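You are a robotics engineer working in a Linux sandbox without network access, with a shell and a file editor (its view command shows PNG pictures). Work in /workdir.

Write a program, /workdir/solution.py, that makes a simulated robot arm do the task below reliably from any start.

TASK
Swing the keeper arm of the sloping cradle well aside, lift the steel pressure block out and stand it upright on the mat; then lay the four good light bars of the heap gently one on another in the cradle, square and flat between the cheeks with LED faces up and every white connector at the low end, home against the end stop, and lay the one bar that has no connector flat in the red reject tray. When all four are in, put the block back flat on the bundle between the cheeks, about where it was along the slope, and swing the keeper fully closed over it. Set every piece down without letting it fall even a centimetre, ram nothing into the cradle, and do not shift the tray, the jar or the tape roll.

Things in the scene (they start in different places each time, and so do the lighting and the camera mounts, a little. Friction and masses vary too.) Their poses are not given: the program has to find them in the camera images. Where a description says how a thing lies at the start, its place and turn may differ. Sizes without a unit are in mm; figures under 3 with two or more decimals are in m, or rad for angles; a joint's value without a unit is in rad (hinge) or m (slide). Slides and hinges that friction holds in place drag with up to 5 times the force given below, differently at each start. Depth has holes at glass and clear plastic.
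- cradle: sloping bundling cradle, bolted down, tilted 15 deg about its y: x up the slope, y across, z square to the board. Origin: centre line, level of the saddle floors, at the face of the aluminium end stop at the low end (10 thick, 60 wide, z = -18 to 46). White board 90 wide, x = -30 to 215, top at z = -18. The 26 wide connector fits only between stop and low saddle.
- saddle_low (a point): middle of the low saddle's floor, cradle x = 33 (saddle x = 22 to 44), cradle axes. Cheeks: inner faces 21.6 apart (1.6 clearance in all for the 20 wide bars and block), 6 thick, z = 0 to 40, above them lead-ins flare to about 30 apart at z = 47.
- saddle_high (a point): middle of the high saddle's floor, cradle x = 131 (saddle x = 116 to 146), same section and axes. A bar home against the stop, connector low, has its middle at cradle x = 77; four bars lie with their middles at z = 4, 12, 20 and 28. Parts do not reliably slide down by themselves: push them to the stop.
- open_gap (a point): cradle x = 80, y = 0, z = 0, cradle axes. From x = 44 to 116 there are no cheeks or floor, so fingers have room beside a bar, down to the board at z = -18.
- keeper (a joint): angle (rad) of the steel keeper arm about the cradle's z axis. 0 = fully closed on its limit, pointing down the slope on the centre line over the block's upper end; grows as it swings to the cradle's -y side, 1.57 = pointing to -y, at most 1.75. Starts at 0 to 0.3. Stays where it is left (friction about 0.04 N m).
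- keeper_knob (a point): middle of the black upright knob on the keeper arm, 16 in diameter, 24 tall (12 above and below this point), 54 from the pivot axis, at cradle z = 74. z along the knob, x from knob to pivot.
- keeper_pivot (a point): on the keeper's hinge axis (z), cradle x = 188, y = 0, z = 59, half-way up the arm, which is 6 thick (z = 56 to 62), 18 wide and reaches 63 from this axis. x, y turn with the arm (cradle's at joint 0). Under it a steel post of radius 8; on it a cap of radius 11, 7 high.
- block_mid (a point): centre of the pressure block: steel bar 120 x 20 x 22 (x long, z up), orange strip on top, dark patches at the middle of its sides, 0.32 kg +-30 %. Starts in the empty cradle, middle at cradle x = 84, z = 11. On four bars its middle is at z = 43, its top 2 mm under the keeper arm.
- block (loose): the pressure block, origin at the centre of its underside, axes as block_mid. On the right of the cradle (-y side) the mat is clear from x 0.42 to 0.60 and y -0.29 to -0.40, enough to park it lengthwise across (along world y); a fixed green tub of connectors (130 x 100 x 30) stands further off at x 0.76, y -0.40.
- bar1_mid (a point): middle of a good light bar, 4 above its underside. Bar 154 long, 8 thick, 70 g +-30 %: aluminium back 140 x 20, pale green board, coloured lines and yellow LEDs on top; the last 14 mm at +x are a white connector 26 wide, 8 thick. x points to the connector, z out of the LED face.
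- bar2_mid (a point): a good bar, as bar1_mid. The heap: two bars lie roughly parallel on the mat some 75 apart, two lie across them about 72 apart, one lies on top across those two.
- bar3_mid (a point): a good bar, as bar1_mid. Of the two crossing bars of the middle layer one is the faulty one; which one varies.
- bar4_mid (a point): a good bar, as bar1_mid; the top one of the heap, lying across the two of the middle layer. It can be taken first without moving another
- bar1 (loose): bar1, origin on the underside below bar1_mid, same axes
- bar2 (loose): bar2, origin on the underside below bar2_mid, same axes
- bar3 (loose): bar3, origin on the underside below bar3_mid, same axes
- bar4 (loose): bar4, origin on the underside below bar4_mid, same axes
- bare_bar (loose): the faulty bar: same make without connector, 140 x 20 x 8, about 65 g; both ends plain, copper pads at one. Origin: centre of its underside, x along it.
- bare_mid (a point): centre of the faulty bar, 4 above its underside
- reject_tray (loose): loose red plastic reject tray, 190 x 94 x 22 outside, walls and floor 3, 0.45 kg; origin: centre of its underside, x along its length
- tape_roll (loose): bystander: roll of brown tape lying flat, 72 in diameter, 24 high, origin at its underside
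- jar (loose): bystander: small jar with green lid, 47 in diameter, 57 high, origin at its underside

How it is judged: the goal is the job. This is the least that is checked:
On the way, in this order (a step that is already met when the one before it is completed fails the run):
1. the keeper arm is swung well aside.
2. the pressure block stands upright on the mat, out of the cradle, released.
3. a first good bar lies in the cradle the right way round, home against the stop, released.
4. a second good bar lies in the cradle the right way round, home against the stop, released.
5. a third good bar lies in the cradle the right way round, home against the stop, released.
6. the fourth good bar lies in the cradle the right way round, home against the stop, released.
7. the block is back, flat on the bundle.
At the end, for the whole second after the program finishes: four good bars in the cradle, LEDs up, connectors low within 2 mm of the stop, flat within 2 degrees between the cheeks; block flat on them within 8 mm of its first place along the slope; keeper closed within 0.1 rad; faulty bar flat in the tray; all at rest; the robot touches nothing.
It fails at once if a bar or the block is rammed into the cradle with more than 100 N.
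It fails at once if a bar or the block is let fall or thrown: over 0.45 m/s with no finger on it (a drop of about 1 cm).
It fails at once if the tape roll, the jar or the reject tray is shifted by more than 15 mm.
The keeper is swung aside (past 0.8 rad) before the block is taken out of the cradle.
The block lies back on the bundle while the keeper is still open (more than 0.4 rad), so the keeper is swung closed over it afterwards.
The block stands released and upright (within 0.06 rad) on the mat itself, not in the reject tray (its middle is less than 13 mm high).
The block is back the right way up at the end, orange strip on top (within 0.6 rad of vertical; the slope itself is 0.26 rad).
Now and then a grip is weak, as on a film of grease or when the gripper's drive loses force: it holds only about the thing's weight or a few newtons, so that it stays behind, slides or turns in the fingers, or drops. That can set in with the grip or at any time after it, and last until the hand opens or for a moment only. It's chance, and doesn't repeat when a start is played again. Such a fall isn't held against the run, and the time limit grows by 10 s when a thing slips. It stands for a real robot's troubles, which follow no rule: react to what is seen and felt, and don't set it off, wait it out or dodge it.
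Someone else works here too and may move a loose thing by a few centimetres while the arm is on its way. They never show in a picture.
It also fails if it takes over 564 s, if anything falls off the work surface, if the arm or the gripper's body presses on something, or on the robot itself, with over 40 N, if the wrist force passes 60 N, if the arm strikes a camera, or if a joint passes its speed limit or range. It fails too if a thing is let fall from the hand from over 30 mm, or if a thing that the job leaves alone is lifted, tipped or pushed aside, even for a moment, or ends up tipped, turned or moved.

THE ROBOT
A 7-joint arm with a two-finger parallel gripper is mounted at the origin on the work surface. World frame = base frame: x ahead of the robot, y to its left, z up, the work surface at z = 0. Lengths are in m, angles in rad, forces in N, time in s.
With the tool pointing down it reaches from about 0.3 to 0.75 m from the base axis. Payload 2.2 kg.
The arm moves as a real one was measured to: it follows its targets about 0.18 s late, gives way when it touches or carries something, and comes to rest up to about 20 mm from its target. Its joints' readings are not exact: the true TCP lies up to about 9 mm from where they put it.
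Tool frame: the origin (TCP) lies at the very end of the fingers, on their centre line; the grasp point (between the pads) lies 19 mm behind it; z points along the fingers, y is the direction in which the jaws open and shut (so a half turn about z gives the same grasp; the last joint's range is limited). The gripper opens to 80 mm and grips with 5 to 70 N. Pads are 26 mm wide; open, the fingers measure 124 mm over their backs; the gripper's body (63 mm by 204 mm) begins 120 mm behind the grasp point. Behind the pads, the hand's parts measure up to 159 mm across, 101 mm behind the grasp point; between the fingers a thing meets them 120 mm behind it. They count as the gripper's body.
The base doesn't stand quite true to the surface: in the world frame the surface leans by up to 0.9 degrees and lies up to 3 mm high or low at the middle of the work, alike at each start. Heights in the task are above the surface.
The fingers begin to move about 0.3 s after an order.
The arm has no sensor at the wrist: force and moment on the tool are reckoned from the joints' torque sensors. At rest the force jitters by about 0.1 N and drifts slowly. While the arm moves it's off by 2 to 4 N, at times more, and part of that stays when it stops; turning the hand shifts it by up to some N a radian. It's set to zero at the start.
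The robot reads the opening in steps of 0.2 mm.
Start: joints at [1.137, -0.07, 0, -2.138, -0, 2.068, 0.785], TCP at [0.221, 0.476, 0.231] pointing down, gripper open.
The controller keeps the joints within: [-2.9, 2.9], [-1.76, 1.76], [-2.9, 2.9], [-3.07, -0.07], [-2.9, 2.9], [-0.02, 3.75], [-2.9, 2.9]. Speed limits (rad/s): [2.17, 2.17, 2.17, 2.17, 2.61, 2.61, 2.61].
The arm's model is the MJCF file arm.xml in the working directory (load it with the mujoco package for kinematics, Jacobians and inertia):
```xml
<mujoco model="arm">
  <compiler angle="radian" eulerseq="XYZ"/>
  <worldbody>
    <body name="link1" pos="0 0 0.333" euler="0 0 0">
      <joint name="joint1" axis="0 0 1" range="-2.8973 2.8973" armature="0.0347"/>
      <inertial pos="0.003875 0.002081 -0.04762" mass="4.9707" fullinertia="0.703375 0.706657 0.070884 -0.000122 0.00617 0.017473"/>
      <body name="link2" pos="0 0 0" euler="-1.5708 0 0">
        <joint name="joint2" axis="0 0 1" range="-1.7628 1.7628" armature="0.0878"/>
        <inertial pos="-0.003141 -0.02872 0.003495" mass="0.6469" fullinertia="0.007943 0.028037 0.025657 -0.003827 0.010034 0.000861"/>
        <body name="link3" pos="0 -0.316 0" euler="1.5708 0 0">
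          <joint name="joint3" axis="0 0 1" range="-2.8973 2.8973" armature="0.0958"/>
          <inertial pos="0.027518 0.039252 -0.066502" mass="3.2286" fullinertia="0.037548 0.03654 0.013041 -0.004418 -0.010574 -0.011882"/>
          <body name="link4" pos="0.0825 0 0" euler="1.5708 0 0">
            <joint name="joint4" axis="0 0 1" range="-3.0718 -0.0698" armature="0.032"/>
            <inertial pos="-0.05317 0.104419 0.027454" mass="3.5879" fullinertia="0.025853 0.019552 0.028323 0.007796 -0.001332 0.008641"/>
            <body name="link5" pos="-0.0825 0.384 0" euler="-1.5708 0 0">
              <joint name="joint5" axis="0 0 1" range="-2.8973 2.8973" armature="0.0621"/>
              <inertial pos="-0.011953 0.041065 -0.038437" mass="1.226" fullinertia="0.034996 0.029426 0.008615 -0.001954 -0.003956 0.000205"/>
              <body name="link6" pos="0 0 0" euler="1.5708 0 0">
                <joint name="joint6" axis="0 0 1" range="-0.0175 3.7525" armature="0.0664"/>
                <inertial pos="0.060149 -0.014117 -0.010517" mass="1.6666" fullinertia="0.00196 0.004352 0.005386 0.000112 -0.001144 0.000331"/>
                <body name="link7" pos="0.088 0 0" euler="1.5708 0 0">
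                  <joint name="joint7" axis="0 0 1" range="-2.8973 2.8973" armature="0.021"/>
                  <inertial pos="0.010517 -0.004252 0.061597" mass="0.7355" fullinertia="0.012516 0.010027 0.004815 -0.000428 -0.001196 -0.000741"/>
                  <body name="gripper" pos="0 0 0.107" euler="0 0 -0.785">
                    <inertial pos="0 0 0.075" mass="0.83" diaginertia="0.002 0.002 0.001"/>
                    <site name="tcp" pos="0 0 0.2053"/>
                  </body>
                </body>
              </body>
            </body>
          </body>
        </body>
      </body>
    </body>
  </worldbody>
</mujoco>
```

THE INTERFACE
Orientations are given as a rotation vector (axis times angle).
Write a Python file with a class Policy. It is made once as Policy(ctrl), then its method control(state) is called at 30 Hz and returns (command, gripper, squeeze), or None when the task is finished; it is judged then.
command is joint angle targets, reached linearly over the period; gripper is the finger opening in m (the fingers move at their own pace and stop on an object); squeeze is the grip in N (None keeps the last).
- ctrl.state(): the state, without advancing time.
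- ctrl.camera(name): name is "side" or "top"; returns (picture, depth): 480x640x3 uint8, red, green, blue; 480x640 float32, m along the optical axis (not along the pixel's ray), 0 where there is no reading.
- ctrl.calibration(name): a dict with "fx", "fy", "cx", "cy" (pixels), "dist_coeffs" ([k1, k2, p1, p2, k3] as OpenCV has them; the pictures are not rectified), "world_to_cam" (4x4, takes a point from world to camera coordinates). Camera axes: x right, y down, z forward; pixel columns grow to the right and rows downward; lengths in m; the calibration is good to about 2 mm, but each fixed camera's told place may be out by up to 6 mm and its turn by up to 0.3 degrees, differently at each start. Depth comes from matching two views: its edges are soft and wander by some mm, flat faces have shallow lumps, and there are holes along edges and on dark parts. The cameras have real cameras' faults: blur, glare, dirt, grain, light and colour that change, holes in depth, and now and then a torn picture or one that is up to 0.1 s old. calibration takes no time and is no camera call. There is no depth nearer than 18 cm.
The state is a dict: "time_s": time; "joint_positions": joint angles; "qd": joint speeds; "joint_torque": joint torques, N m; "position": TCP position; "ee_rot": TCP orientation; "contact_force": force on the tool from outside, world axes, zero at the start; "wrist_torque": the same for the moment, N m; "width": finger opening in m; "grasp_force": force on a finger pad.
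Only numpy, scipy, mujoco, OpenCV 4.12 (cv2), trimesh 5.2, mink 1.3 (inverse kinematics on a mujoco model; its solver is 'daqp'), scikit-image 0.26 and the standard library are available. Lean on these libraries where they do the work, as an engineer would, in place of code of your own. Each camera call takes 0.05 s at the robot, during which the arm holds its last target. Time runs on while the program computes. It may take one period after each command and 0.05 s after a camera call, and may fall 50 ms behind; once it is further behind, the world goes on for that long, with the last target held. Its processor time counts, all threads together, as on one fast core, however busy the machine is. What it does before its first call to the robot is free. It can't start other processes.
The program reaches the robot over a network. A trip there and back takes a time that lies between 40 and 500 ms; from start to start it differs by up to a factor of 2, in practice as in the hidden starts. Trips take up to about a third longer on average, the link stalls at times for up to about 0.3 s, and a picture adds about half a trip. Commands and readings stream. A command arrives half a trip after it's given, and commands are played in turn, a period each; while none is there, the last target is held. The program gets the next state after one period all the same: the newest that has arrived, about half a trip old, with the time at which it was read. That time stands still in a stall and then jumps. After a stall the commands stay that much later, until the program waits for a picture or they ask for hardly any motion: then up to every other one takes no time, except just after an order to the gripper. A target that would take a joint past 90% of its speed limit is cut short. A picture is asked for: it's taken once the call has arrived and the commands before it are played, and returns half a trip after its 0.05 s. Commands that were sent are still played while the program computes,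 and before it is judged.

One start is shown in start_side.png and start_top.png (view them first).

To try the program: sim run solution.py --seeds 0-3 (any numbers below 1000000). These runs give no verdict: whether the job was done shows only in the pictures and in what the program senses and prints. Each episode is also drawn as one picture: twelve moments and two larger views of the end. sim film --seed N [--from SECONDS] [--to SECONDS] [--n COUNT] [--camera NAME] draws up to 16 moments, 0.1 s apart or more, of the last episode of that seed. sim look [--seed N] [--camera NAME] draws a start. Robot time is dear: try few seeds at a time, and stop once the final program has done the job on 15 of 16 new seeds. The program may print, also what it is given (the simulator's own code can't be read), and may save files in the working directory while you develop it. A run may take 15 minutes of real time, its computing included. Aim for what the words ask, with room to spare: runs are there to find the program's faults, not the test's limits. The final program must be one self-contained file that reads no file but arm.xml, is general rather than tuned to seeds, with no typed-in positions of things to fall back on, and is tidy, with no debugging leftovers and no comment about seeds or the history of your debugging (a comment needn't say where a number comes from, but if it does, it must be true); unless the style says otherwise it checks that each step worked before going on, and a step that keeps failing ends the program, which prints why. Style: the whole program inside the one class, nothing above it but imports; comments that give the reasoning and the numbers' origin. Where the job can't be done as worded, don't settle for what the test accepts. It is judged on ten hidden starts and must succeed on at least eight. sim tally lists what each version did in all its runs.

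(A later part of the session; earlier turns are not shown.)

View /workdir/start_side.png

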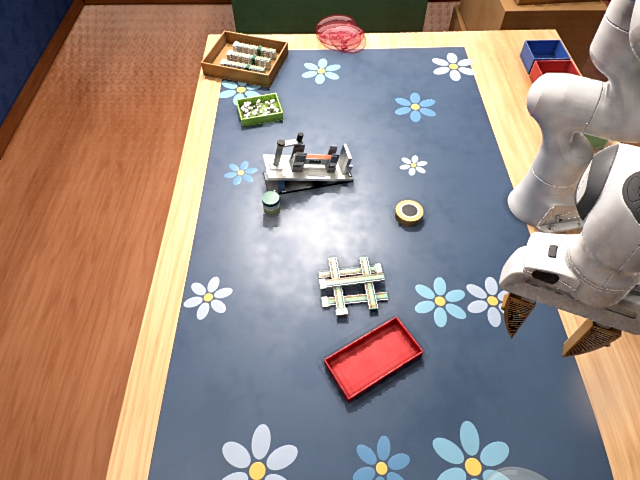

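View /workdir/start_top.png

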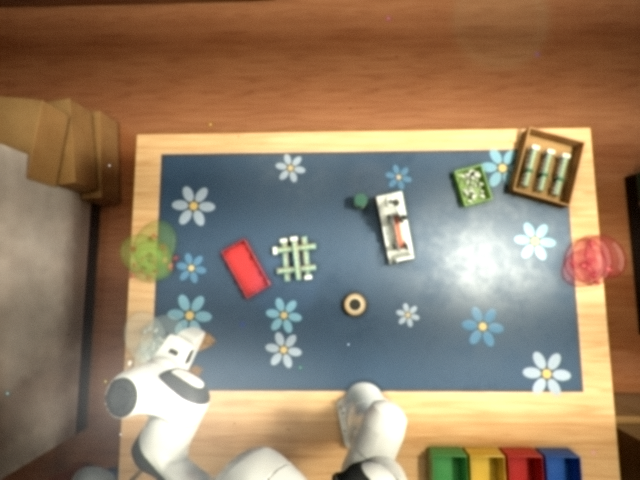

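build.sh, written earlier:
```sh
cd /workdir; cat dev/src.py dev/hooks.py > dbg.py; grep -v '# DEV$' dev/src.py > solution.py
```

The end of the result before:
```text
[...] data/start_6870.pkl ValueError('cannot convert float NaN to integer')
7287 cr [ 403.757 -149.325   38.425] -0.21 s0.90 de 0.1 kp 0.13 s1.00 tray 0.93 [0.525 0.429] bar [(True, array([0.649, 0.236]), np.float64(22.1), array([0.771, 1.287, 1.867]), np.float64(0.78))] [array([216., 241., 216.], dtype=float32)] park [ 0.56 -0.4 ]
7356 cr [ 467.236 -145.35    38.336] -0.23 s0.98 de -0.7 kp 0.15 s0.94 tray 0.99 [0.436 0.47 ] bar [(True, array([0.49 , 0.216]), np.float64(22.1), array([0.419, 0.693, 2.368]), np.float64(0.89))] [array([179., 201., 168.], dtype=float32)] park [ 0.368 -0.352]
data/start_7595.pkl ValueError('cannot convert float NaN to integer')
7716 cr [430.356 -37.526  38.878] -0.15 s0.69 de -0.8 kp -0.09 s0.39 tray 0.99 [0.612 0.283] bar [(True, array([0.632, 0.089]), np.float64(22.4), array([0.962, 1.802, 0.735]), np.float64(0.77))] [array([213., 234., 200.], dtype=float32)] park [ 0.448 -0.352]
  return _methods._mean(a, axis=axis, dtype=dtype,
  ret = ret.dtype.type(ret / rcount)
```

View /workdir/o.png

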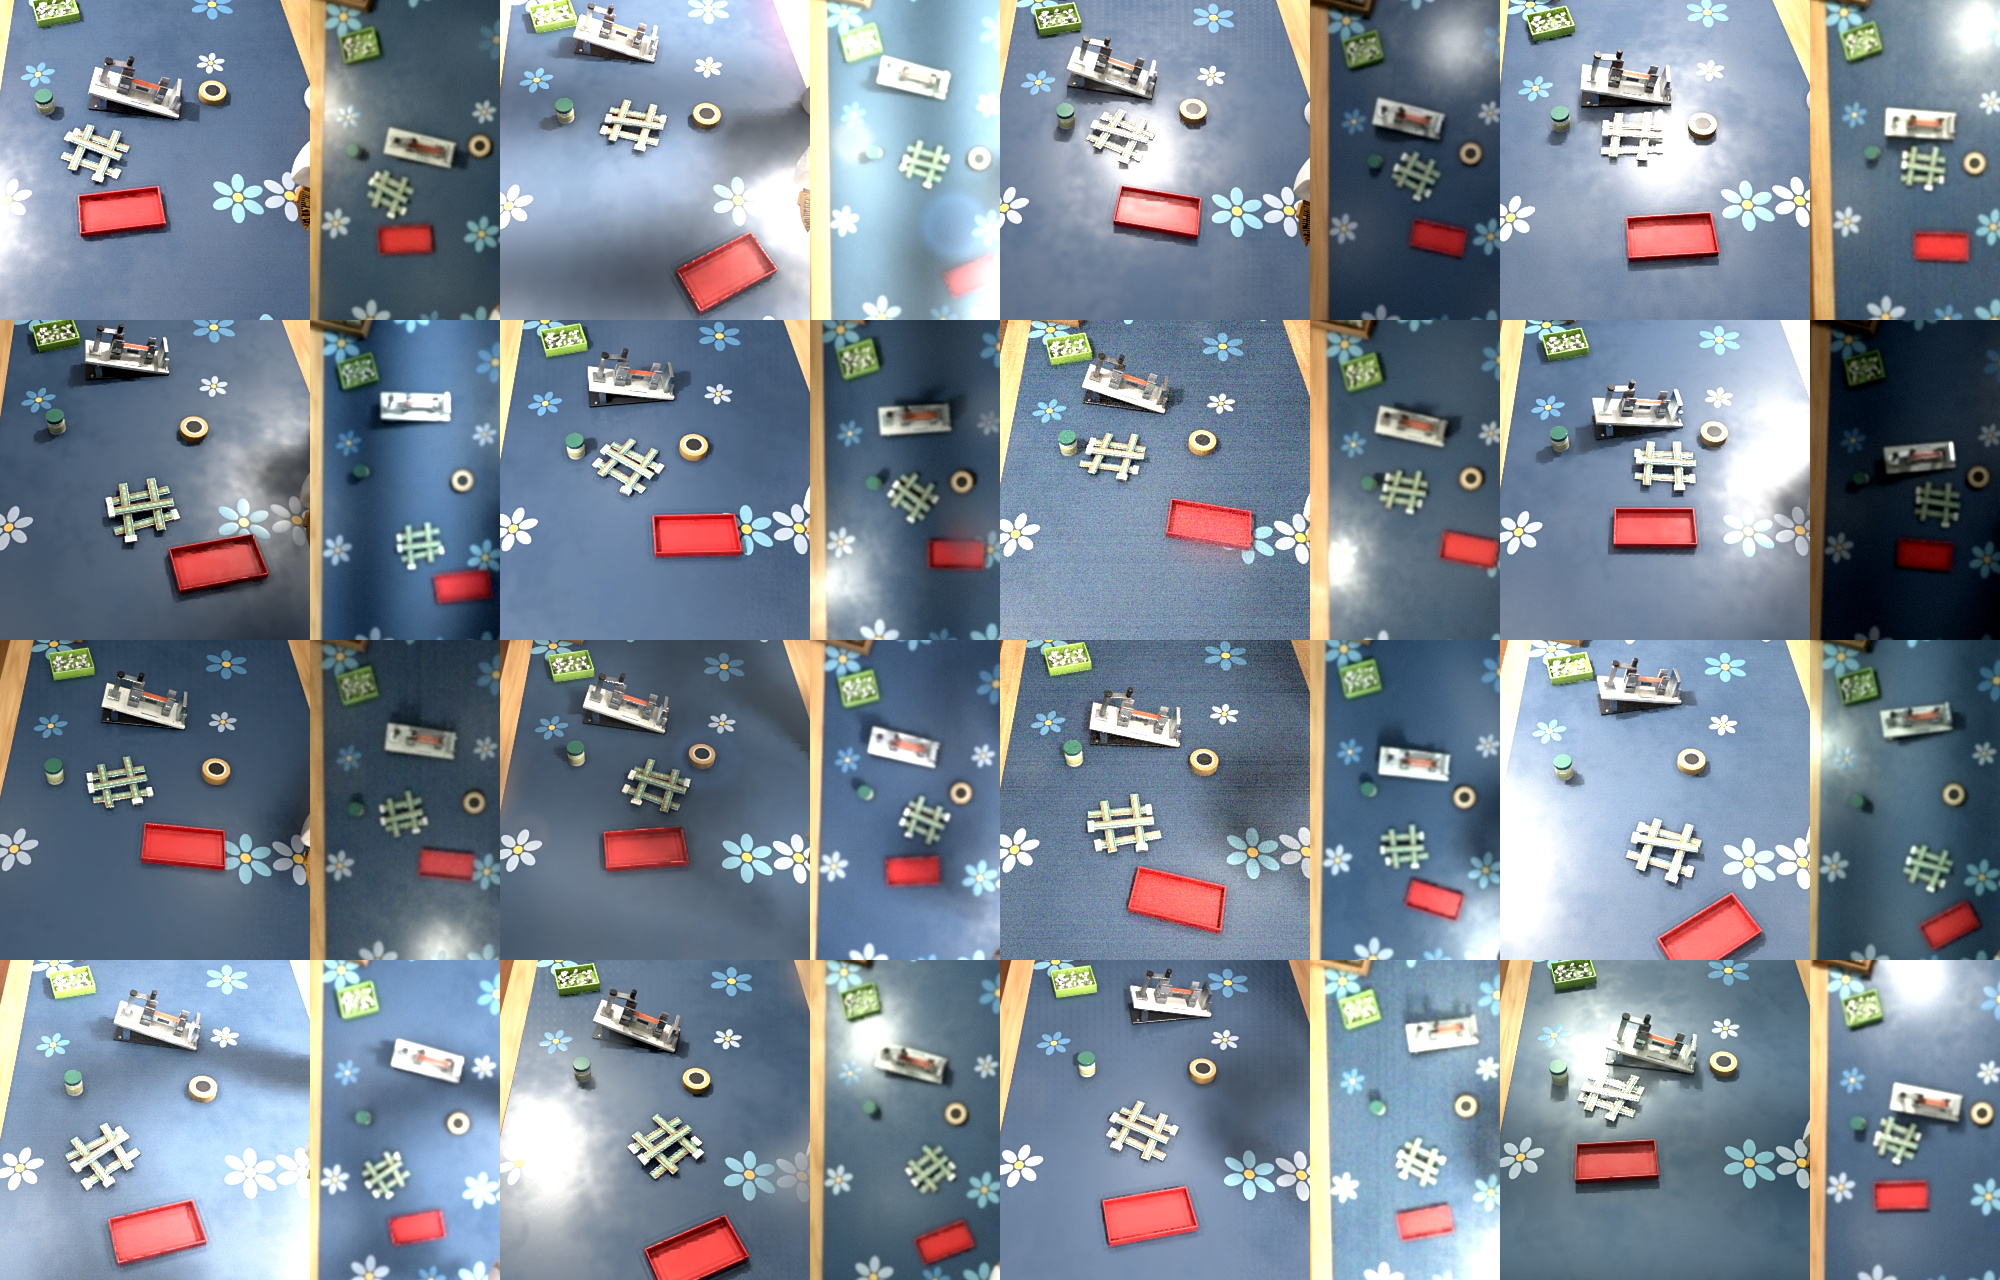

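```bash
cd /workdir; cat > dev/st.py <<'E'
from view import *
np.set_printoptions(precision=2,suppress=True,linewidth=190)
G={}; exec(open('dbg.py').read(),G); B=G['Base']
def start(i):
    d=pickle.load(open(f'data/start_{i}.pkl','rb'))
    class C:
        i=0
        def calibration(s,n): return d['cal_'+n]
        def state(s): return d['state']
        def camera(s,n): s.i+=1; return d[n][s.i%3]
    P=B(C()); P.N=[]; P.note=lambda *a,**k:P.N.append((a,k)); P.get=lambda n:[a[1:] for a,k in P.N if a[0]==n]; P.d=d; return P
def draw(fit,size=(110,80),sc=4,txt='',im=None):
    px,gd,rgb=fit.dbg; c=((px.min(0)+px.max(0))/2-np.array(size)/2).astype(int)
    im=up(cv2.copyMakeBorder(rgb[...,::-1].astype(np.uint8),100,100,100,100,0)[c[1]+100:c[1]+100+size[1],c[0]+100:c[0]+100+size[0]],sc)
    for p,g in zip(px,gd): cv2.circle(im,tuple(((p-c+.5)*sc).astype(int).tolist()),1,(0,200,0) if g else (0,0,255),-1)
    cv2.putText(im,txt,(3,15),0,.55,(0,255,255),2); return im
IDS=sorted(f[11:15] for f in glob.glob('data/start_*'))
E
cat > dev/a.py <<'E'
from st import *
rows=[]
for i,(u,v) in (('4384',(310,215)),('4524',(320,220)),('7716',(315,215)),('3917',(320,200))):
    P=start(i)
    try: P.first_look()
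    except Exception: pass
    s,t=P.scene.side,P.scene.top; c=P.apply(s.cam.pose,(s.cam.rays[v,u]*s.depth[v,u])[None]); a,b=P.project(t.cam,c)[0].astype(int)
    rows.append(np.hstack([up(s.rgb[v-70:v+55,u-70:u+70,::-1].astype(np.uint8),4),up(np.rot90(t.rgb[b-50:b+50,a-50:a+50,::-1].astype(np.uint8)).copy(),5),up(hm(P.scene.heights,-.005,.05,P.scene.heights>-1)[60:260,180:380].transpose(1,0,2)[:,::-1].copy(),2.5)]))
cv2.imwrite('o.png',np.vstack(rows))
ims=[]
for i in IDS:
    P=start(i)
    try: P.first_look()
    except Exception: pass
    ims.append(np.hstack([hm(P.scene.from_above,-.005,.12,P.scene.from_above>-1)[40:290,80:330]])); print(i,[(np.round(b[0],2),round(b[1],3),round(b[2],3),round(b[3],2)) for b in P.blobs(G['ndimage'].binary_opening(P.scene.from_above>.028,iterations=7))])
cv2.imwrite('o2.png',np.vstack([np.hstack(ims[i:i+8]) for i in (0,8)]))
E
python dev/a.py 2>/dev/null
```

View /workdir/o.png

View /workdir/o2.png

```text
3532 [(array([ 0.42, -0.  ]), 0.038, 0.031, np.float64(0.79)), (array([ 0.54, -0.03]), 0.215, 0.093, np.float64(2.94)), (array([ 0.77, -0.02]), 0.044, 0.035, np.float64(2.36))]
3917 [(array([ 0.59, -0.26]), 0.209, 0.092, np.float64(2.94)), (array([0.72, 0.  ]), 0.042, 0.041, np.float64(2.36))]
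4384 [(array([ 0.49, -0.13]), 0.037, 0.028, np.float64(0.79)), (array([ 0.61, -0.15]), 0.206, 0.094, np.float64(2.9)), (array([ 0.69, -0.19]), 0.024, 0.021, np.float64(0.79)), (array([0.72, 0.01]), 0.042, 0.038, np.float64(2.36))]
4524 [(array([ 0.57, -0.1 ]), 0.211, 0.098, np.float64(3.08)), (array([ 0.73, -0.  ]), 0.041, 0.04, np.float64(0.79))]
4826 [(array([ 0.55, -0.26]), 0.242, 0.091, np.float64(0.03)), (array([ 0.75, -0.04]), 0.041, 0.04, np.float64(2.36))]
5349 [(array([ 0.44, -0.18]), 0.034, 0.03, np.float64(2.36)), (array([ 0.57, -0.18]), 0.209, 0.094, np.float64(0.09)), (array([0.7 , 0.04]), 0.042, 0.041, np.float64(2.36))]
5886 [(array([ 0.46, -0.19]), 0.023, 0.023, np.float64(0.79)), (array([ 0.59, -0.2 ]), 0.208, 0.094, np.float64(2.97)), (array([0.73, 0.  ]), 0.04, 0.038, np.float64(2.36))]
5937 [(array([ 0.54, -0.09]), 0.244, 0.098, np.float64(0.17)), (array([ 0.75, -0.01]), 0.042, 0.041, np.float64(2.36))]
6095 [(array([ 0.42, -0.17]), 0.045, 0.044, np.float64(0.79)), (array([ 0.54, -0.19]), 0.214, 0.092, np.float64(3.05)), (array([0.76, 0.05]), 0.04, 0.038, np.float64(2.36))]
6649 [(array([ 0.6 , -0.18]), 0.206, 0.095, np.float64(2.98)), (array([ 0.72, -0.01]), 0.04, 0.04, np.float64(2.36))]
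6698 [(array([ 0.45, -0.1 ]), 0.038, 0.037, np.float64(0.79)), (array([ 0.57, -0.1 ]), 0.21, 0.097, np.float64(3.09)), (array([ 0.72, -0.  ]), 0.044, 0.038, np.float64(2.36))]
6870 [(array([ 0.54, -0.27]), 0.244, 0.092, np.float64(0.14)), (array([0.75, 0.02]), 0.042, 0.041, np.float64(0.79))]
7287 [(array([ 0.51, -0.17]), 0.214, 0.097, np.float64(2.9)), (array([0.73, 0.03]), 0.044, 0.037, np.float64(2.36))]
7356 [(array([ 0.58, -0.17]), 0.206, 0.094, np.float64(2.93)), (array([ 0.71, -0.01]), 0.042, 0.041, np.float64(2.36))]
7595 [(array([ 0.35, -0.3 ]), 0.041, 0.04, np.float64(2.36)), (array([ 0.48, -0.28]), 0.211, 0.088, np.float64(0.12)), (array([ 0.7 , -0.03]), 0.042, 0.04, np.float64(2.36))]
7716 [(array([ 0.53, -0.05]), 0.247, 0.096, np.float64(2.94)), (array([0.77, 0.03]), 0.041, 0.038, np.float64(2.36))]
```

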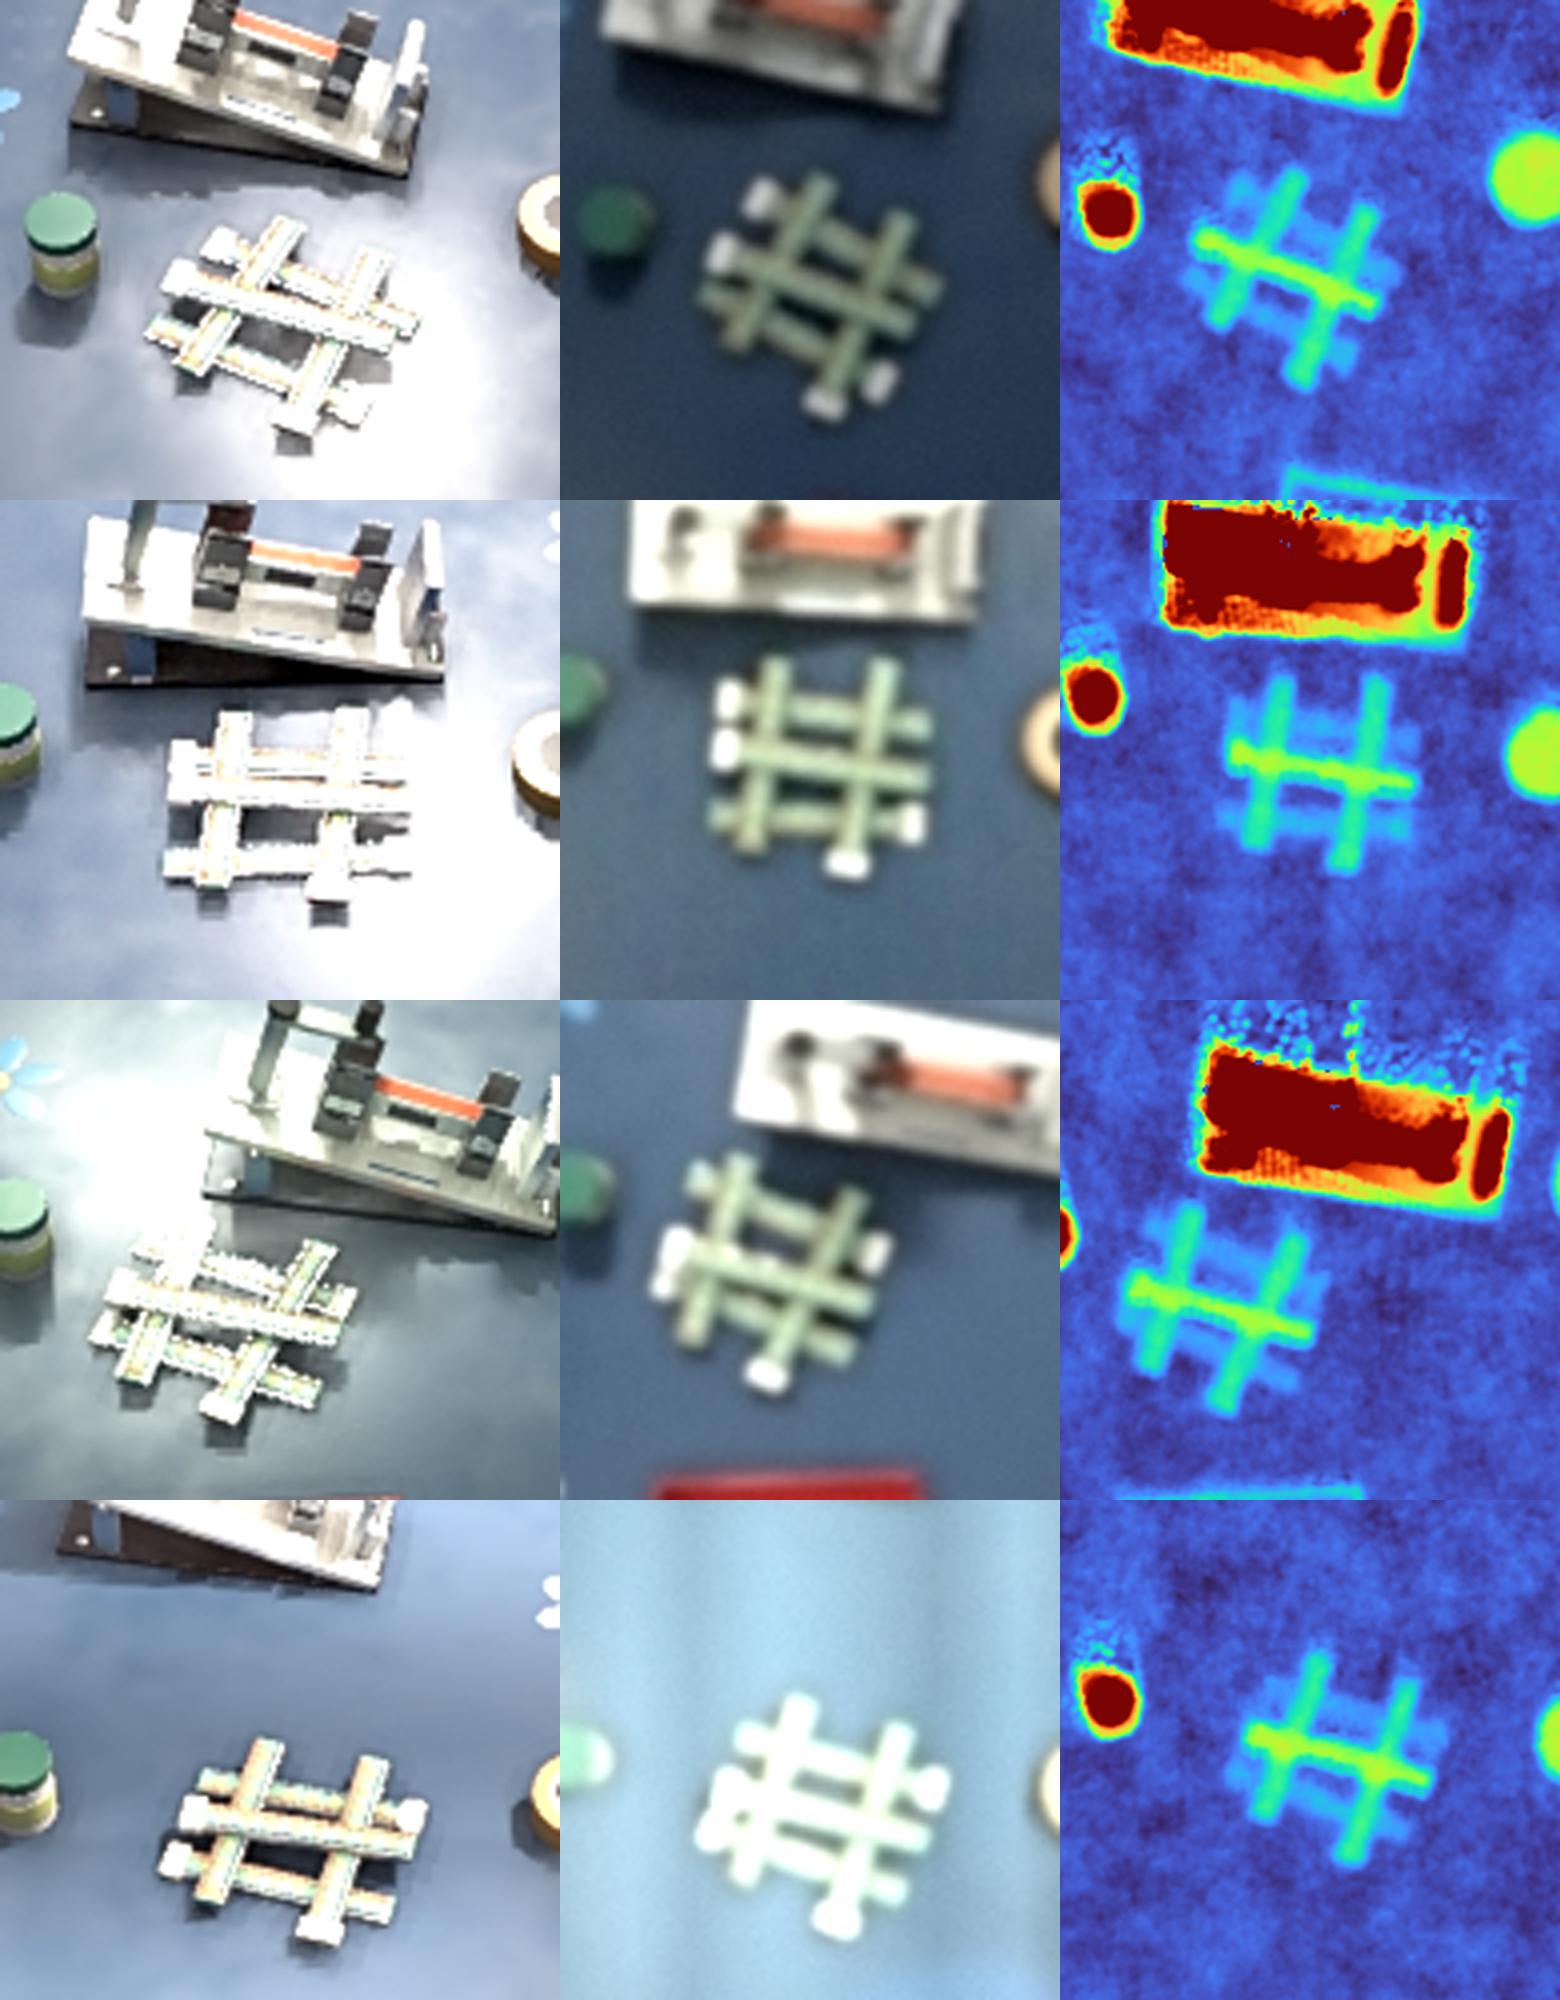

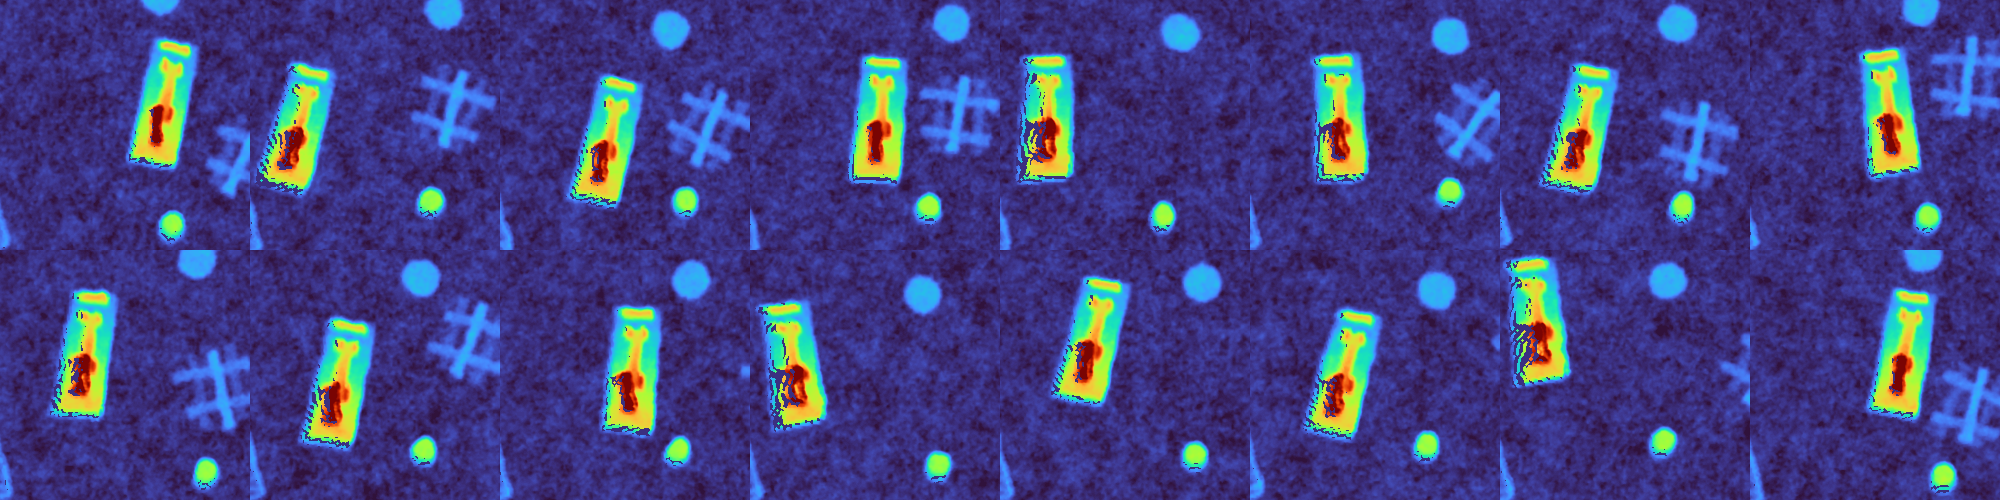

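```bash
cd /workdir; python - <<'E'
from dev.view import *
import shutil
for d in glob.glob('old/r1/run_*'): shutil.move(d,'data/')
for d in glob.glob('data/run_*'):
    i=d[-4:]; R=rd(i); p=pics(i)[:6]
    pickle.dump({'cal_side':R[0][1]['side'],'cal_top':R[0][1]['top'],'state':[r for r in R if r[0]=='st'][0][1],'side':[x[1:3] for x in p[:3]],'top':[x[1:3] for x in p[3:]]},open(f'data/start_{i}.pkl','wb'))
from dev.ed import *
F='dev/src.py'
between(F,"    def register_top(","    # ------------------------------------------------------------------ geometry",'''    def register_top(self, side, top):
        """Slides and turns the top camera until it agrees with the side camera."""
        corner, cell = self.frame((*self.GRID[:2], 0)), self.GRID[2]

        def align(side_map, top_map, mask):
            _, warp = cv2.findTransformECC(top_map, side_map, np.eye(2, 3, dtype=np.float32), cv2.MOTION_EUCLIDEAN,
                                           (cv2.TERM_CRITERIA_COUNT, 25, 0), mask.astype(np.uint8), 7)
            shift = self.frame((warp[1, 2] * cell, warp[0, 2] * cell, 0), np.arctan2(warp[0, 1], warp[0, 0]))
            top.cam.pose = corner @ shift @ np.linalg.inv(corner) @ top.cam.pose
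            self.note("align", _, warp[:, 2] * 2)  # DEV

        def pattern(view):
            # Taking out the broad shading leaves the flowers printed on the mat, without the glare.
            mat = self.colours(view, self.cell_centres().reshape(-1, 3))[:, 0].reshape(self.GRID[3:])
            fine = cv2.GaussianBlur(mat, (0, 0), 1.5) - cv2.GaussianBlur(mat, (0, 0), 6)
            return np.tanh(fine / 20) * bare

        # Roughly by the heights, which no lighting spoils; then finely by the mat, where nothing stands or hides it.
        (side_map, side_known), (top_map, top_known) = self.height_map(side), self.height_map(top)
        align(np.clip(side_map, 0, 0.03), np.clip(top_map, 0, 0.03), ndimage.binary_erosion(side_known & top_known))
        bare = side_known & top_known & (cv2.blur(np.maximum(side_map, top_map), (5, 5)) < 0.006)
        bare = cv2.GaussianBlur(ndimage.binary_erosion(bare, iterations=10).astype(np.float32), (0, 0), 2)
        align(pattern(side), pattern(top), bare > 0)

''')
between(F,"        side, heights = self.scene.side, self.scene.from_above","    def knob_place(",'''        side, top, heights = self.scene.side, self.scene.top, self.scene.from_above
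        # The board is 245 x 90 mm; all but its lowest end is higher than tray, tape and heap.
        raised = ndimage.binary_opening(ndimage.binary_closing(heights > 0.028, iterations=3), iterations=7)
        found = [b for b in self.blobs(raised) if 0.16 < b[1] < 0.28 and 0.075 < b[2] < 0.115]
        if not found:
            raise self.Setback("the cradle is not to be seen")
        centre, _, _, yaw = min(found, key=lambda b: abs(b[2] - 0.09))

        # Points on the cradle's top (mm): the board's rims, the block, the stop, the cheeks; and the mat round it.
        relief = np.vstack([self.lattice(range(0, 205, 8), (-35, 35), (-18,)), self.lattice((204,), (-20, 0, 20), (-18,)),
                            self.lattice(range(52, 110, 6), (0,), (22,)), self.lattice((-5,), range(-20, 21, 5), (40,)),
                            self.lattice((10,), range(-24, 25, 6), (-15,)), self.lattice((164,), (16, 22, 28), (-18,))])
        around = np.vstack([self.lattice(range(10, 215, 12), (-54, 54), (-18,)), self.lattice((224,), range(-36, 37, 6), (-18,))])

        def mismatch(T):
            on, off = self.apply(T, relief), self.apply(T, around)
            rise = self.sample(heights.T, self.cells(on)) - on[:, 2]
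            return (np.minimum(abs(rise - np.median(rise)), 0.012).sum()
                    + np.minimum(abs(self.sample(heights.T, self.cells(off))), 0.012).sum()), np.median(rise)

        T = min((self.frame((*centre, 0), yaw + turn, self.SLOPE) @ self.frame((-along, across, 0))
                 for turn in np.add.outer((0, np.pi), (-0.04, 0, 0.04)).ravel()
                 for along in np.arange(0.08, 0.125, 0.003) for across in (-0.004, 0, 0.004)),
                key=lambda T: mismatch(T)[0])
        T[2, 3] += mismatch(T)[1]
        self.note("rough", T.copy())  # DEV

        board = [self.lattice((-122.5, 122.5), (-45, 45), (-26, -18))]  # its thickness is as judged from pictures
        middle = self.frame((0.0925, 0, 0))
        # From the side the saddles and the stop cover the board's far edge, but for its upper end.
        for view, keep in (top, None), (side, lambda p: (p[:, 1] > 0.025) | (p[:, 0] > 0.0575)):
            # Height from the bare strip of board beside the saddles, place and turn from the board's outline.
            rises = []
            for cloud in self.cloud(side), self.cloud(top):
                p = self.apply(np.linalg.inv(T), cloud) + (0, 0, 0.018)
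                rises.append(np.median(p[(abs(p - (0.11, 0.033, 0)) < (0.09, 0.005, 0.012)).all(1), 2]))
            T[2, 3] += np.mean(rises) / np.cos(self.SLOPE)
            fit = self.fit_lying(view, self.paleness, board, T @ middle, 2.5, keep)
            self.note("board", fit.support, fit.end_support, fit.pose @ np.linalg.inv(middle), fit=fit)  # DEV
            if fit.support > 0.8:
                T = fit.pose @ np.linalg.inv(middle)
        return T

''')
E
sh dev/build.sh; cat > dev/a.py <<'E'
from st import *
ims=[]
for i in IDS:
    P=start(i)
    try: P.first_look()
    except Exception as e: print(i,repr(e))
    C=np.linalg.inv(P.cradle@P.frame((.08,0,0))); rel=lambda T:np.r_[(C@T@P.frame((.08,0,0)))[:3,3]*1000,P.heading(C@T)*100]
    # cap
    cap=[np.vstack([P.lattice([11*np.cos(a)],[11*np.sin(a)],(0,7)) for a in np.arange(12)*np.pi/6])]
    f=P.fit_lying(P.scene.side,lambda v:-v.rgb.max(2),cap,P.cradle@P.frame((.188,0,.062)),2.5)
    b=P.get('board'); fs=[k['fit'] for a,k in P.N if a[0]=='board']
    print(i,'al %.2f'%P.get('align')[1][0],P.get('align')[1][1],'z %.1f'%(P.cradle[2,3]*1000),'rough',rel(P.get('rough')[0][0]),'top %.2f %.2f'%b[0][:2],rel(b[0][2]),'side %.2f %.2f'%b[1][:2],rel(b[1][2]),'cap %.2f'%f.support,P.cradle[:2,:2].T@f.x[:2]*1000)
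    ims.append(np.hstack([draw(fs[1],(104,76),3,i),draw(fs[0],(50,76),3)]))
ims+=[ims[0]*0]*(-len(ims)%4); cv2.imwrite('o.png',np.vstack([np.hstack(ims[i:i+4]) for i in range(0,len(ims),4)]))
E
python dev/a.py
```

View /workdir/o.png

```text
3532 al 0.84 [1.369 2.152] z 37.5 rough [-2.296 -1.662  0.283 -1.791] top 1.00 1.00 [-0.022  0.    -0.082  0.   ] side 0.74 1.00 [-0.503 -2.014  0.135 -0.353] cap 0.93 [-1.209  0.197]
3665 al 0.87 [ 2.897 -0.422] z 38.2 rough [-1.906 -0.143 -0.998  0.258] top 1.00 1.00 [-0.215  2.284 -0.198  0.574] side 0.99 0.80 [-0. -0.  0. -0.] cap 0.79 [0.172 4.501]
3917 al 0.81 [2.968 0.609] z 37.7 rough [ 4.363  2.952 -0.628 -5.225] top 1.00 1.00 [0.682 0.864 1.374 0.02 ] side 0.97 1.00 [ 0. -0.  0. -0.] cap 1.00 [-0.478  1.724]
4384 al 0.80 [ 4.769 -1.859] z 37.9 rough [ 1.323 -2.559 -0.659  1.124] top 0.99 0.60 [ 0.083 -0.     0.31  -0.   ] side 0.66 0.60 [ 0.624 -2.851 -0.167 -0.248] cap 0.57 [ 0.366 -0.324]
4524 al 0.76 [2.888 0.647] z 38.2 rough [-1.649 -3.625 -0.674  1.209] top 0.98 0.40 [-0.108  0.    -0.404  0.   ] side 0.73 0.40 [ 1.416 -3.169 -0.379 -0.269] cap 0.57 [-0.132  2.083]
4700 al 0.84 [ 4.235 -1.819] z 37.8 rough [ 0.195 -3.457  0.323 -0.598] top 1.00 1.00 [ 0.064 -0.     0.238  0.   ] side 0.70 0.95 [ 0.029 -1.043 -0.008  0.681] cap 1.00 [-0.246 -0.026]
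4826 al 0.79 [0.835 1.918] z 37.6 rough [ 0.408  2.261 -0.474 -1.826] top 1.00 1.00 [-0.007  4.467  0.48   0.365] side 1.00 1.00 [ 0. -0. -0. -0.] cap 1.00 [0.447 4.149]
4852 al 0.87 [ 2.889 -0.163] z 37.7 rough [-0.723 -2.564 -0.175  0.037] top 0.97 0.64 [ 0.634 -0.486 -0.398  0.198] side 0.97 0.60 [-0.  0.  0.  0.] cap 1.00 [-1.325 -0.128]
5168 al 0.87 [1.884 1.645] z 37.6 rough [ 0.83  -1.465  0.057 -3.169] top 0.98 0.60 [-0.049 -0.484  0.599 -0.08 ] side 0.96 0.60 [-0.  0.  0.  0.] cap 0.64 [-0.823  0.728]
5349 al 0.77 [1.861 1.761] z 38.2 rough [-0.83  -4.815 -1.09   0.571] top 0.98 1.00 [ 0.16  -1.347 -0.112  0.108] side 0.99 0.80 [-0. -0. -0.  0.] cap 1.00 [-0.742 -0.358]
5864 al 0.82 [2.037 1.11 ] z 37.3 rough [-0.474 -1.793  0.033 -0.085] top 0.99 0.75 [ 0.386 -0.573 -0.286  0.081] side 0.97 0.80 [ 0.  0.  0. -0.] cap 1.00 [ 0.261 -0.895]
5886 al 0.73 [3.09  0.374] z 38.6 rough [ 2.19  -1.569 -0.207 -5.636] top 0.99 0.86 [ 0.686 -1.493  0.797  0.121] side 0.99 0.80 [ 0. -0.  0. -0.] cap 0.93 [-1.661 -0.023]
5937 al 0.78 [1.935 3.092] z 37.3 rough [-1.469  1.59   0.201 -0.513] top 1.00 1.00 [ 0.601  2.041 -0.626  0.742] side 0.83 1.00 [-0. -0.  0. -0.] cap 0.64 [1.18  3.781]
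6069 al 0.88 [ 2.476 -0.055] z 36.6 rough [ 2.529 -4.828 -0.36   1.618] top 0.99 0.67 [ 1.207 -1.183  0.265 -0.517] side 0.98 0.80 [ 0.  0. -0.  0.] cap 1.00 [-0.195  0.727]
6095 al 0.84 [2.587 0.085] z 37.8 rough [-1.13  -6.964 -0.572  1.744] top 1.00 1.00 [ 0.672 -2.547 -0.755  0.035] side 0.99 0.80 [-0. -0.  0.  0.] cap 1.00 [-0.836 -0.634]
6649 al 0.87 [3.714 0.203] z 37.0 rough [ 0.052 -0.961  0.614 -1.358] top 1.00 1.00 [0.12  0.406 0.192 0.496] side 0.97 0.80 [0. 0. 0. 0.] cap 1.00 [ 0.136 -0.804]
6698 al 0.84 [2.673 1.21 ] z 37.1 rough [ 0.613 -2.65   0.482  1.296] top 1.00 1.00 [ 1.089 -1.079 -0.606 -0.258] side 0.99 0.80 [-0.  0.  0. -0.] cap 0.93 [ 0.616 -0.484]
6870 al 0.74 [ 2.79  -0.533] z 37.4 rough [-1.108  3.766  0.063 -5.913] top 0.97 0.43 [-1.735  1.29   0.893 -0.105] side 0.98 0.60 [-0.  0.  0.  0.] cap 1.00 [-2.063  2.153]
7287 al 0.86 [0.99  2.613] z 38.3 rough [-2.281 -0.911 -0.086 -3.573] top 1.00 1.00 [ 0.129 -0.227 -0.373  0.415] side 0.89 1.00 [-0. -0. -0. -0.] cap 1.00 [-0.472  1.423]
7356 al 0.74 [2.535 0.714] z 38.6 rough [ 1.223  1.856 -0.512  0.425] top 0.76 0.14 [ 0.668  2.762 -0.145  0.562] side 0.98 1.00 [ 0.  0. -0.  0.] cap 1.00 [-1.743  4.671]
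7595 al 0.82 [1.99  2.879] z 37.9 rough [-1.984 -3.381  0.517 -1.703] top 0.98 0.60 [ 0.701 -0.876 -0.277 -0.014] side 0.99 0.80 [ 0. -0. -0. -0.] cap 1.00 [-0.078 -0.873]
7716 al 0.80 [ 3.088 -0.027] z 37.1 rough [ 2.417 -1.129  0.286 -2.728] top 1.00 1.00 [0.255 0.    0.951 0.   ] side 0.70 0.00 [-0.428 -4.227  0.115  0.455] cap 0.93 [-0.954  1.324]
8401 al 0.87 [1.863 1.691] z 37.7 rough [ 2.145 -4.62  -0.23   0.565] top 0.98 0.50 [-0.09  -0.558  1.046 -0.021] side 0.99 0.80 [ 0. -0. -0. -0.] cap 1.00 [-0.012 -1.178]
```

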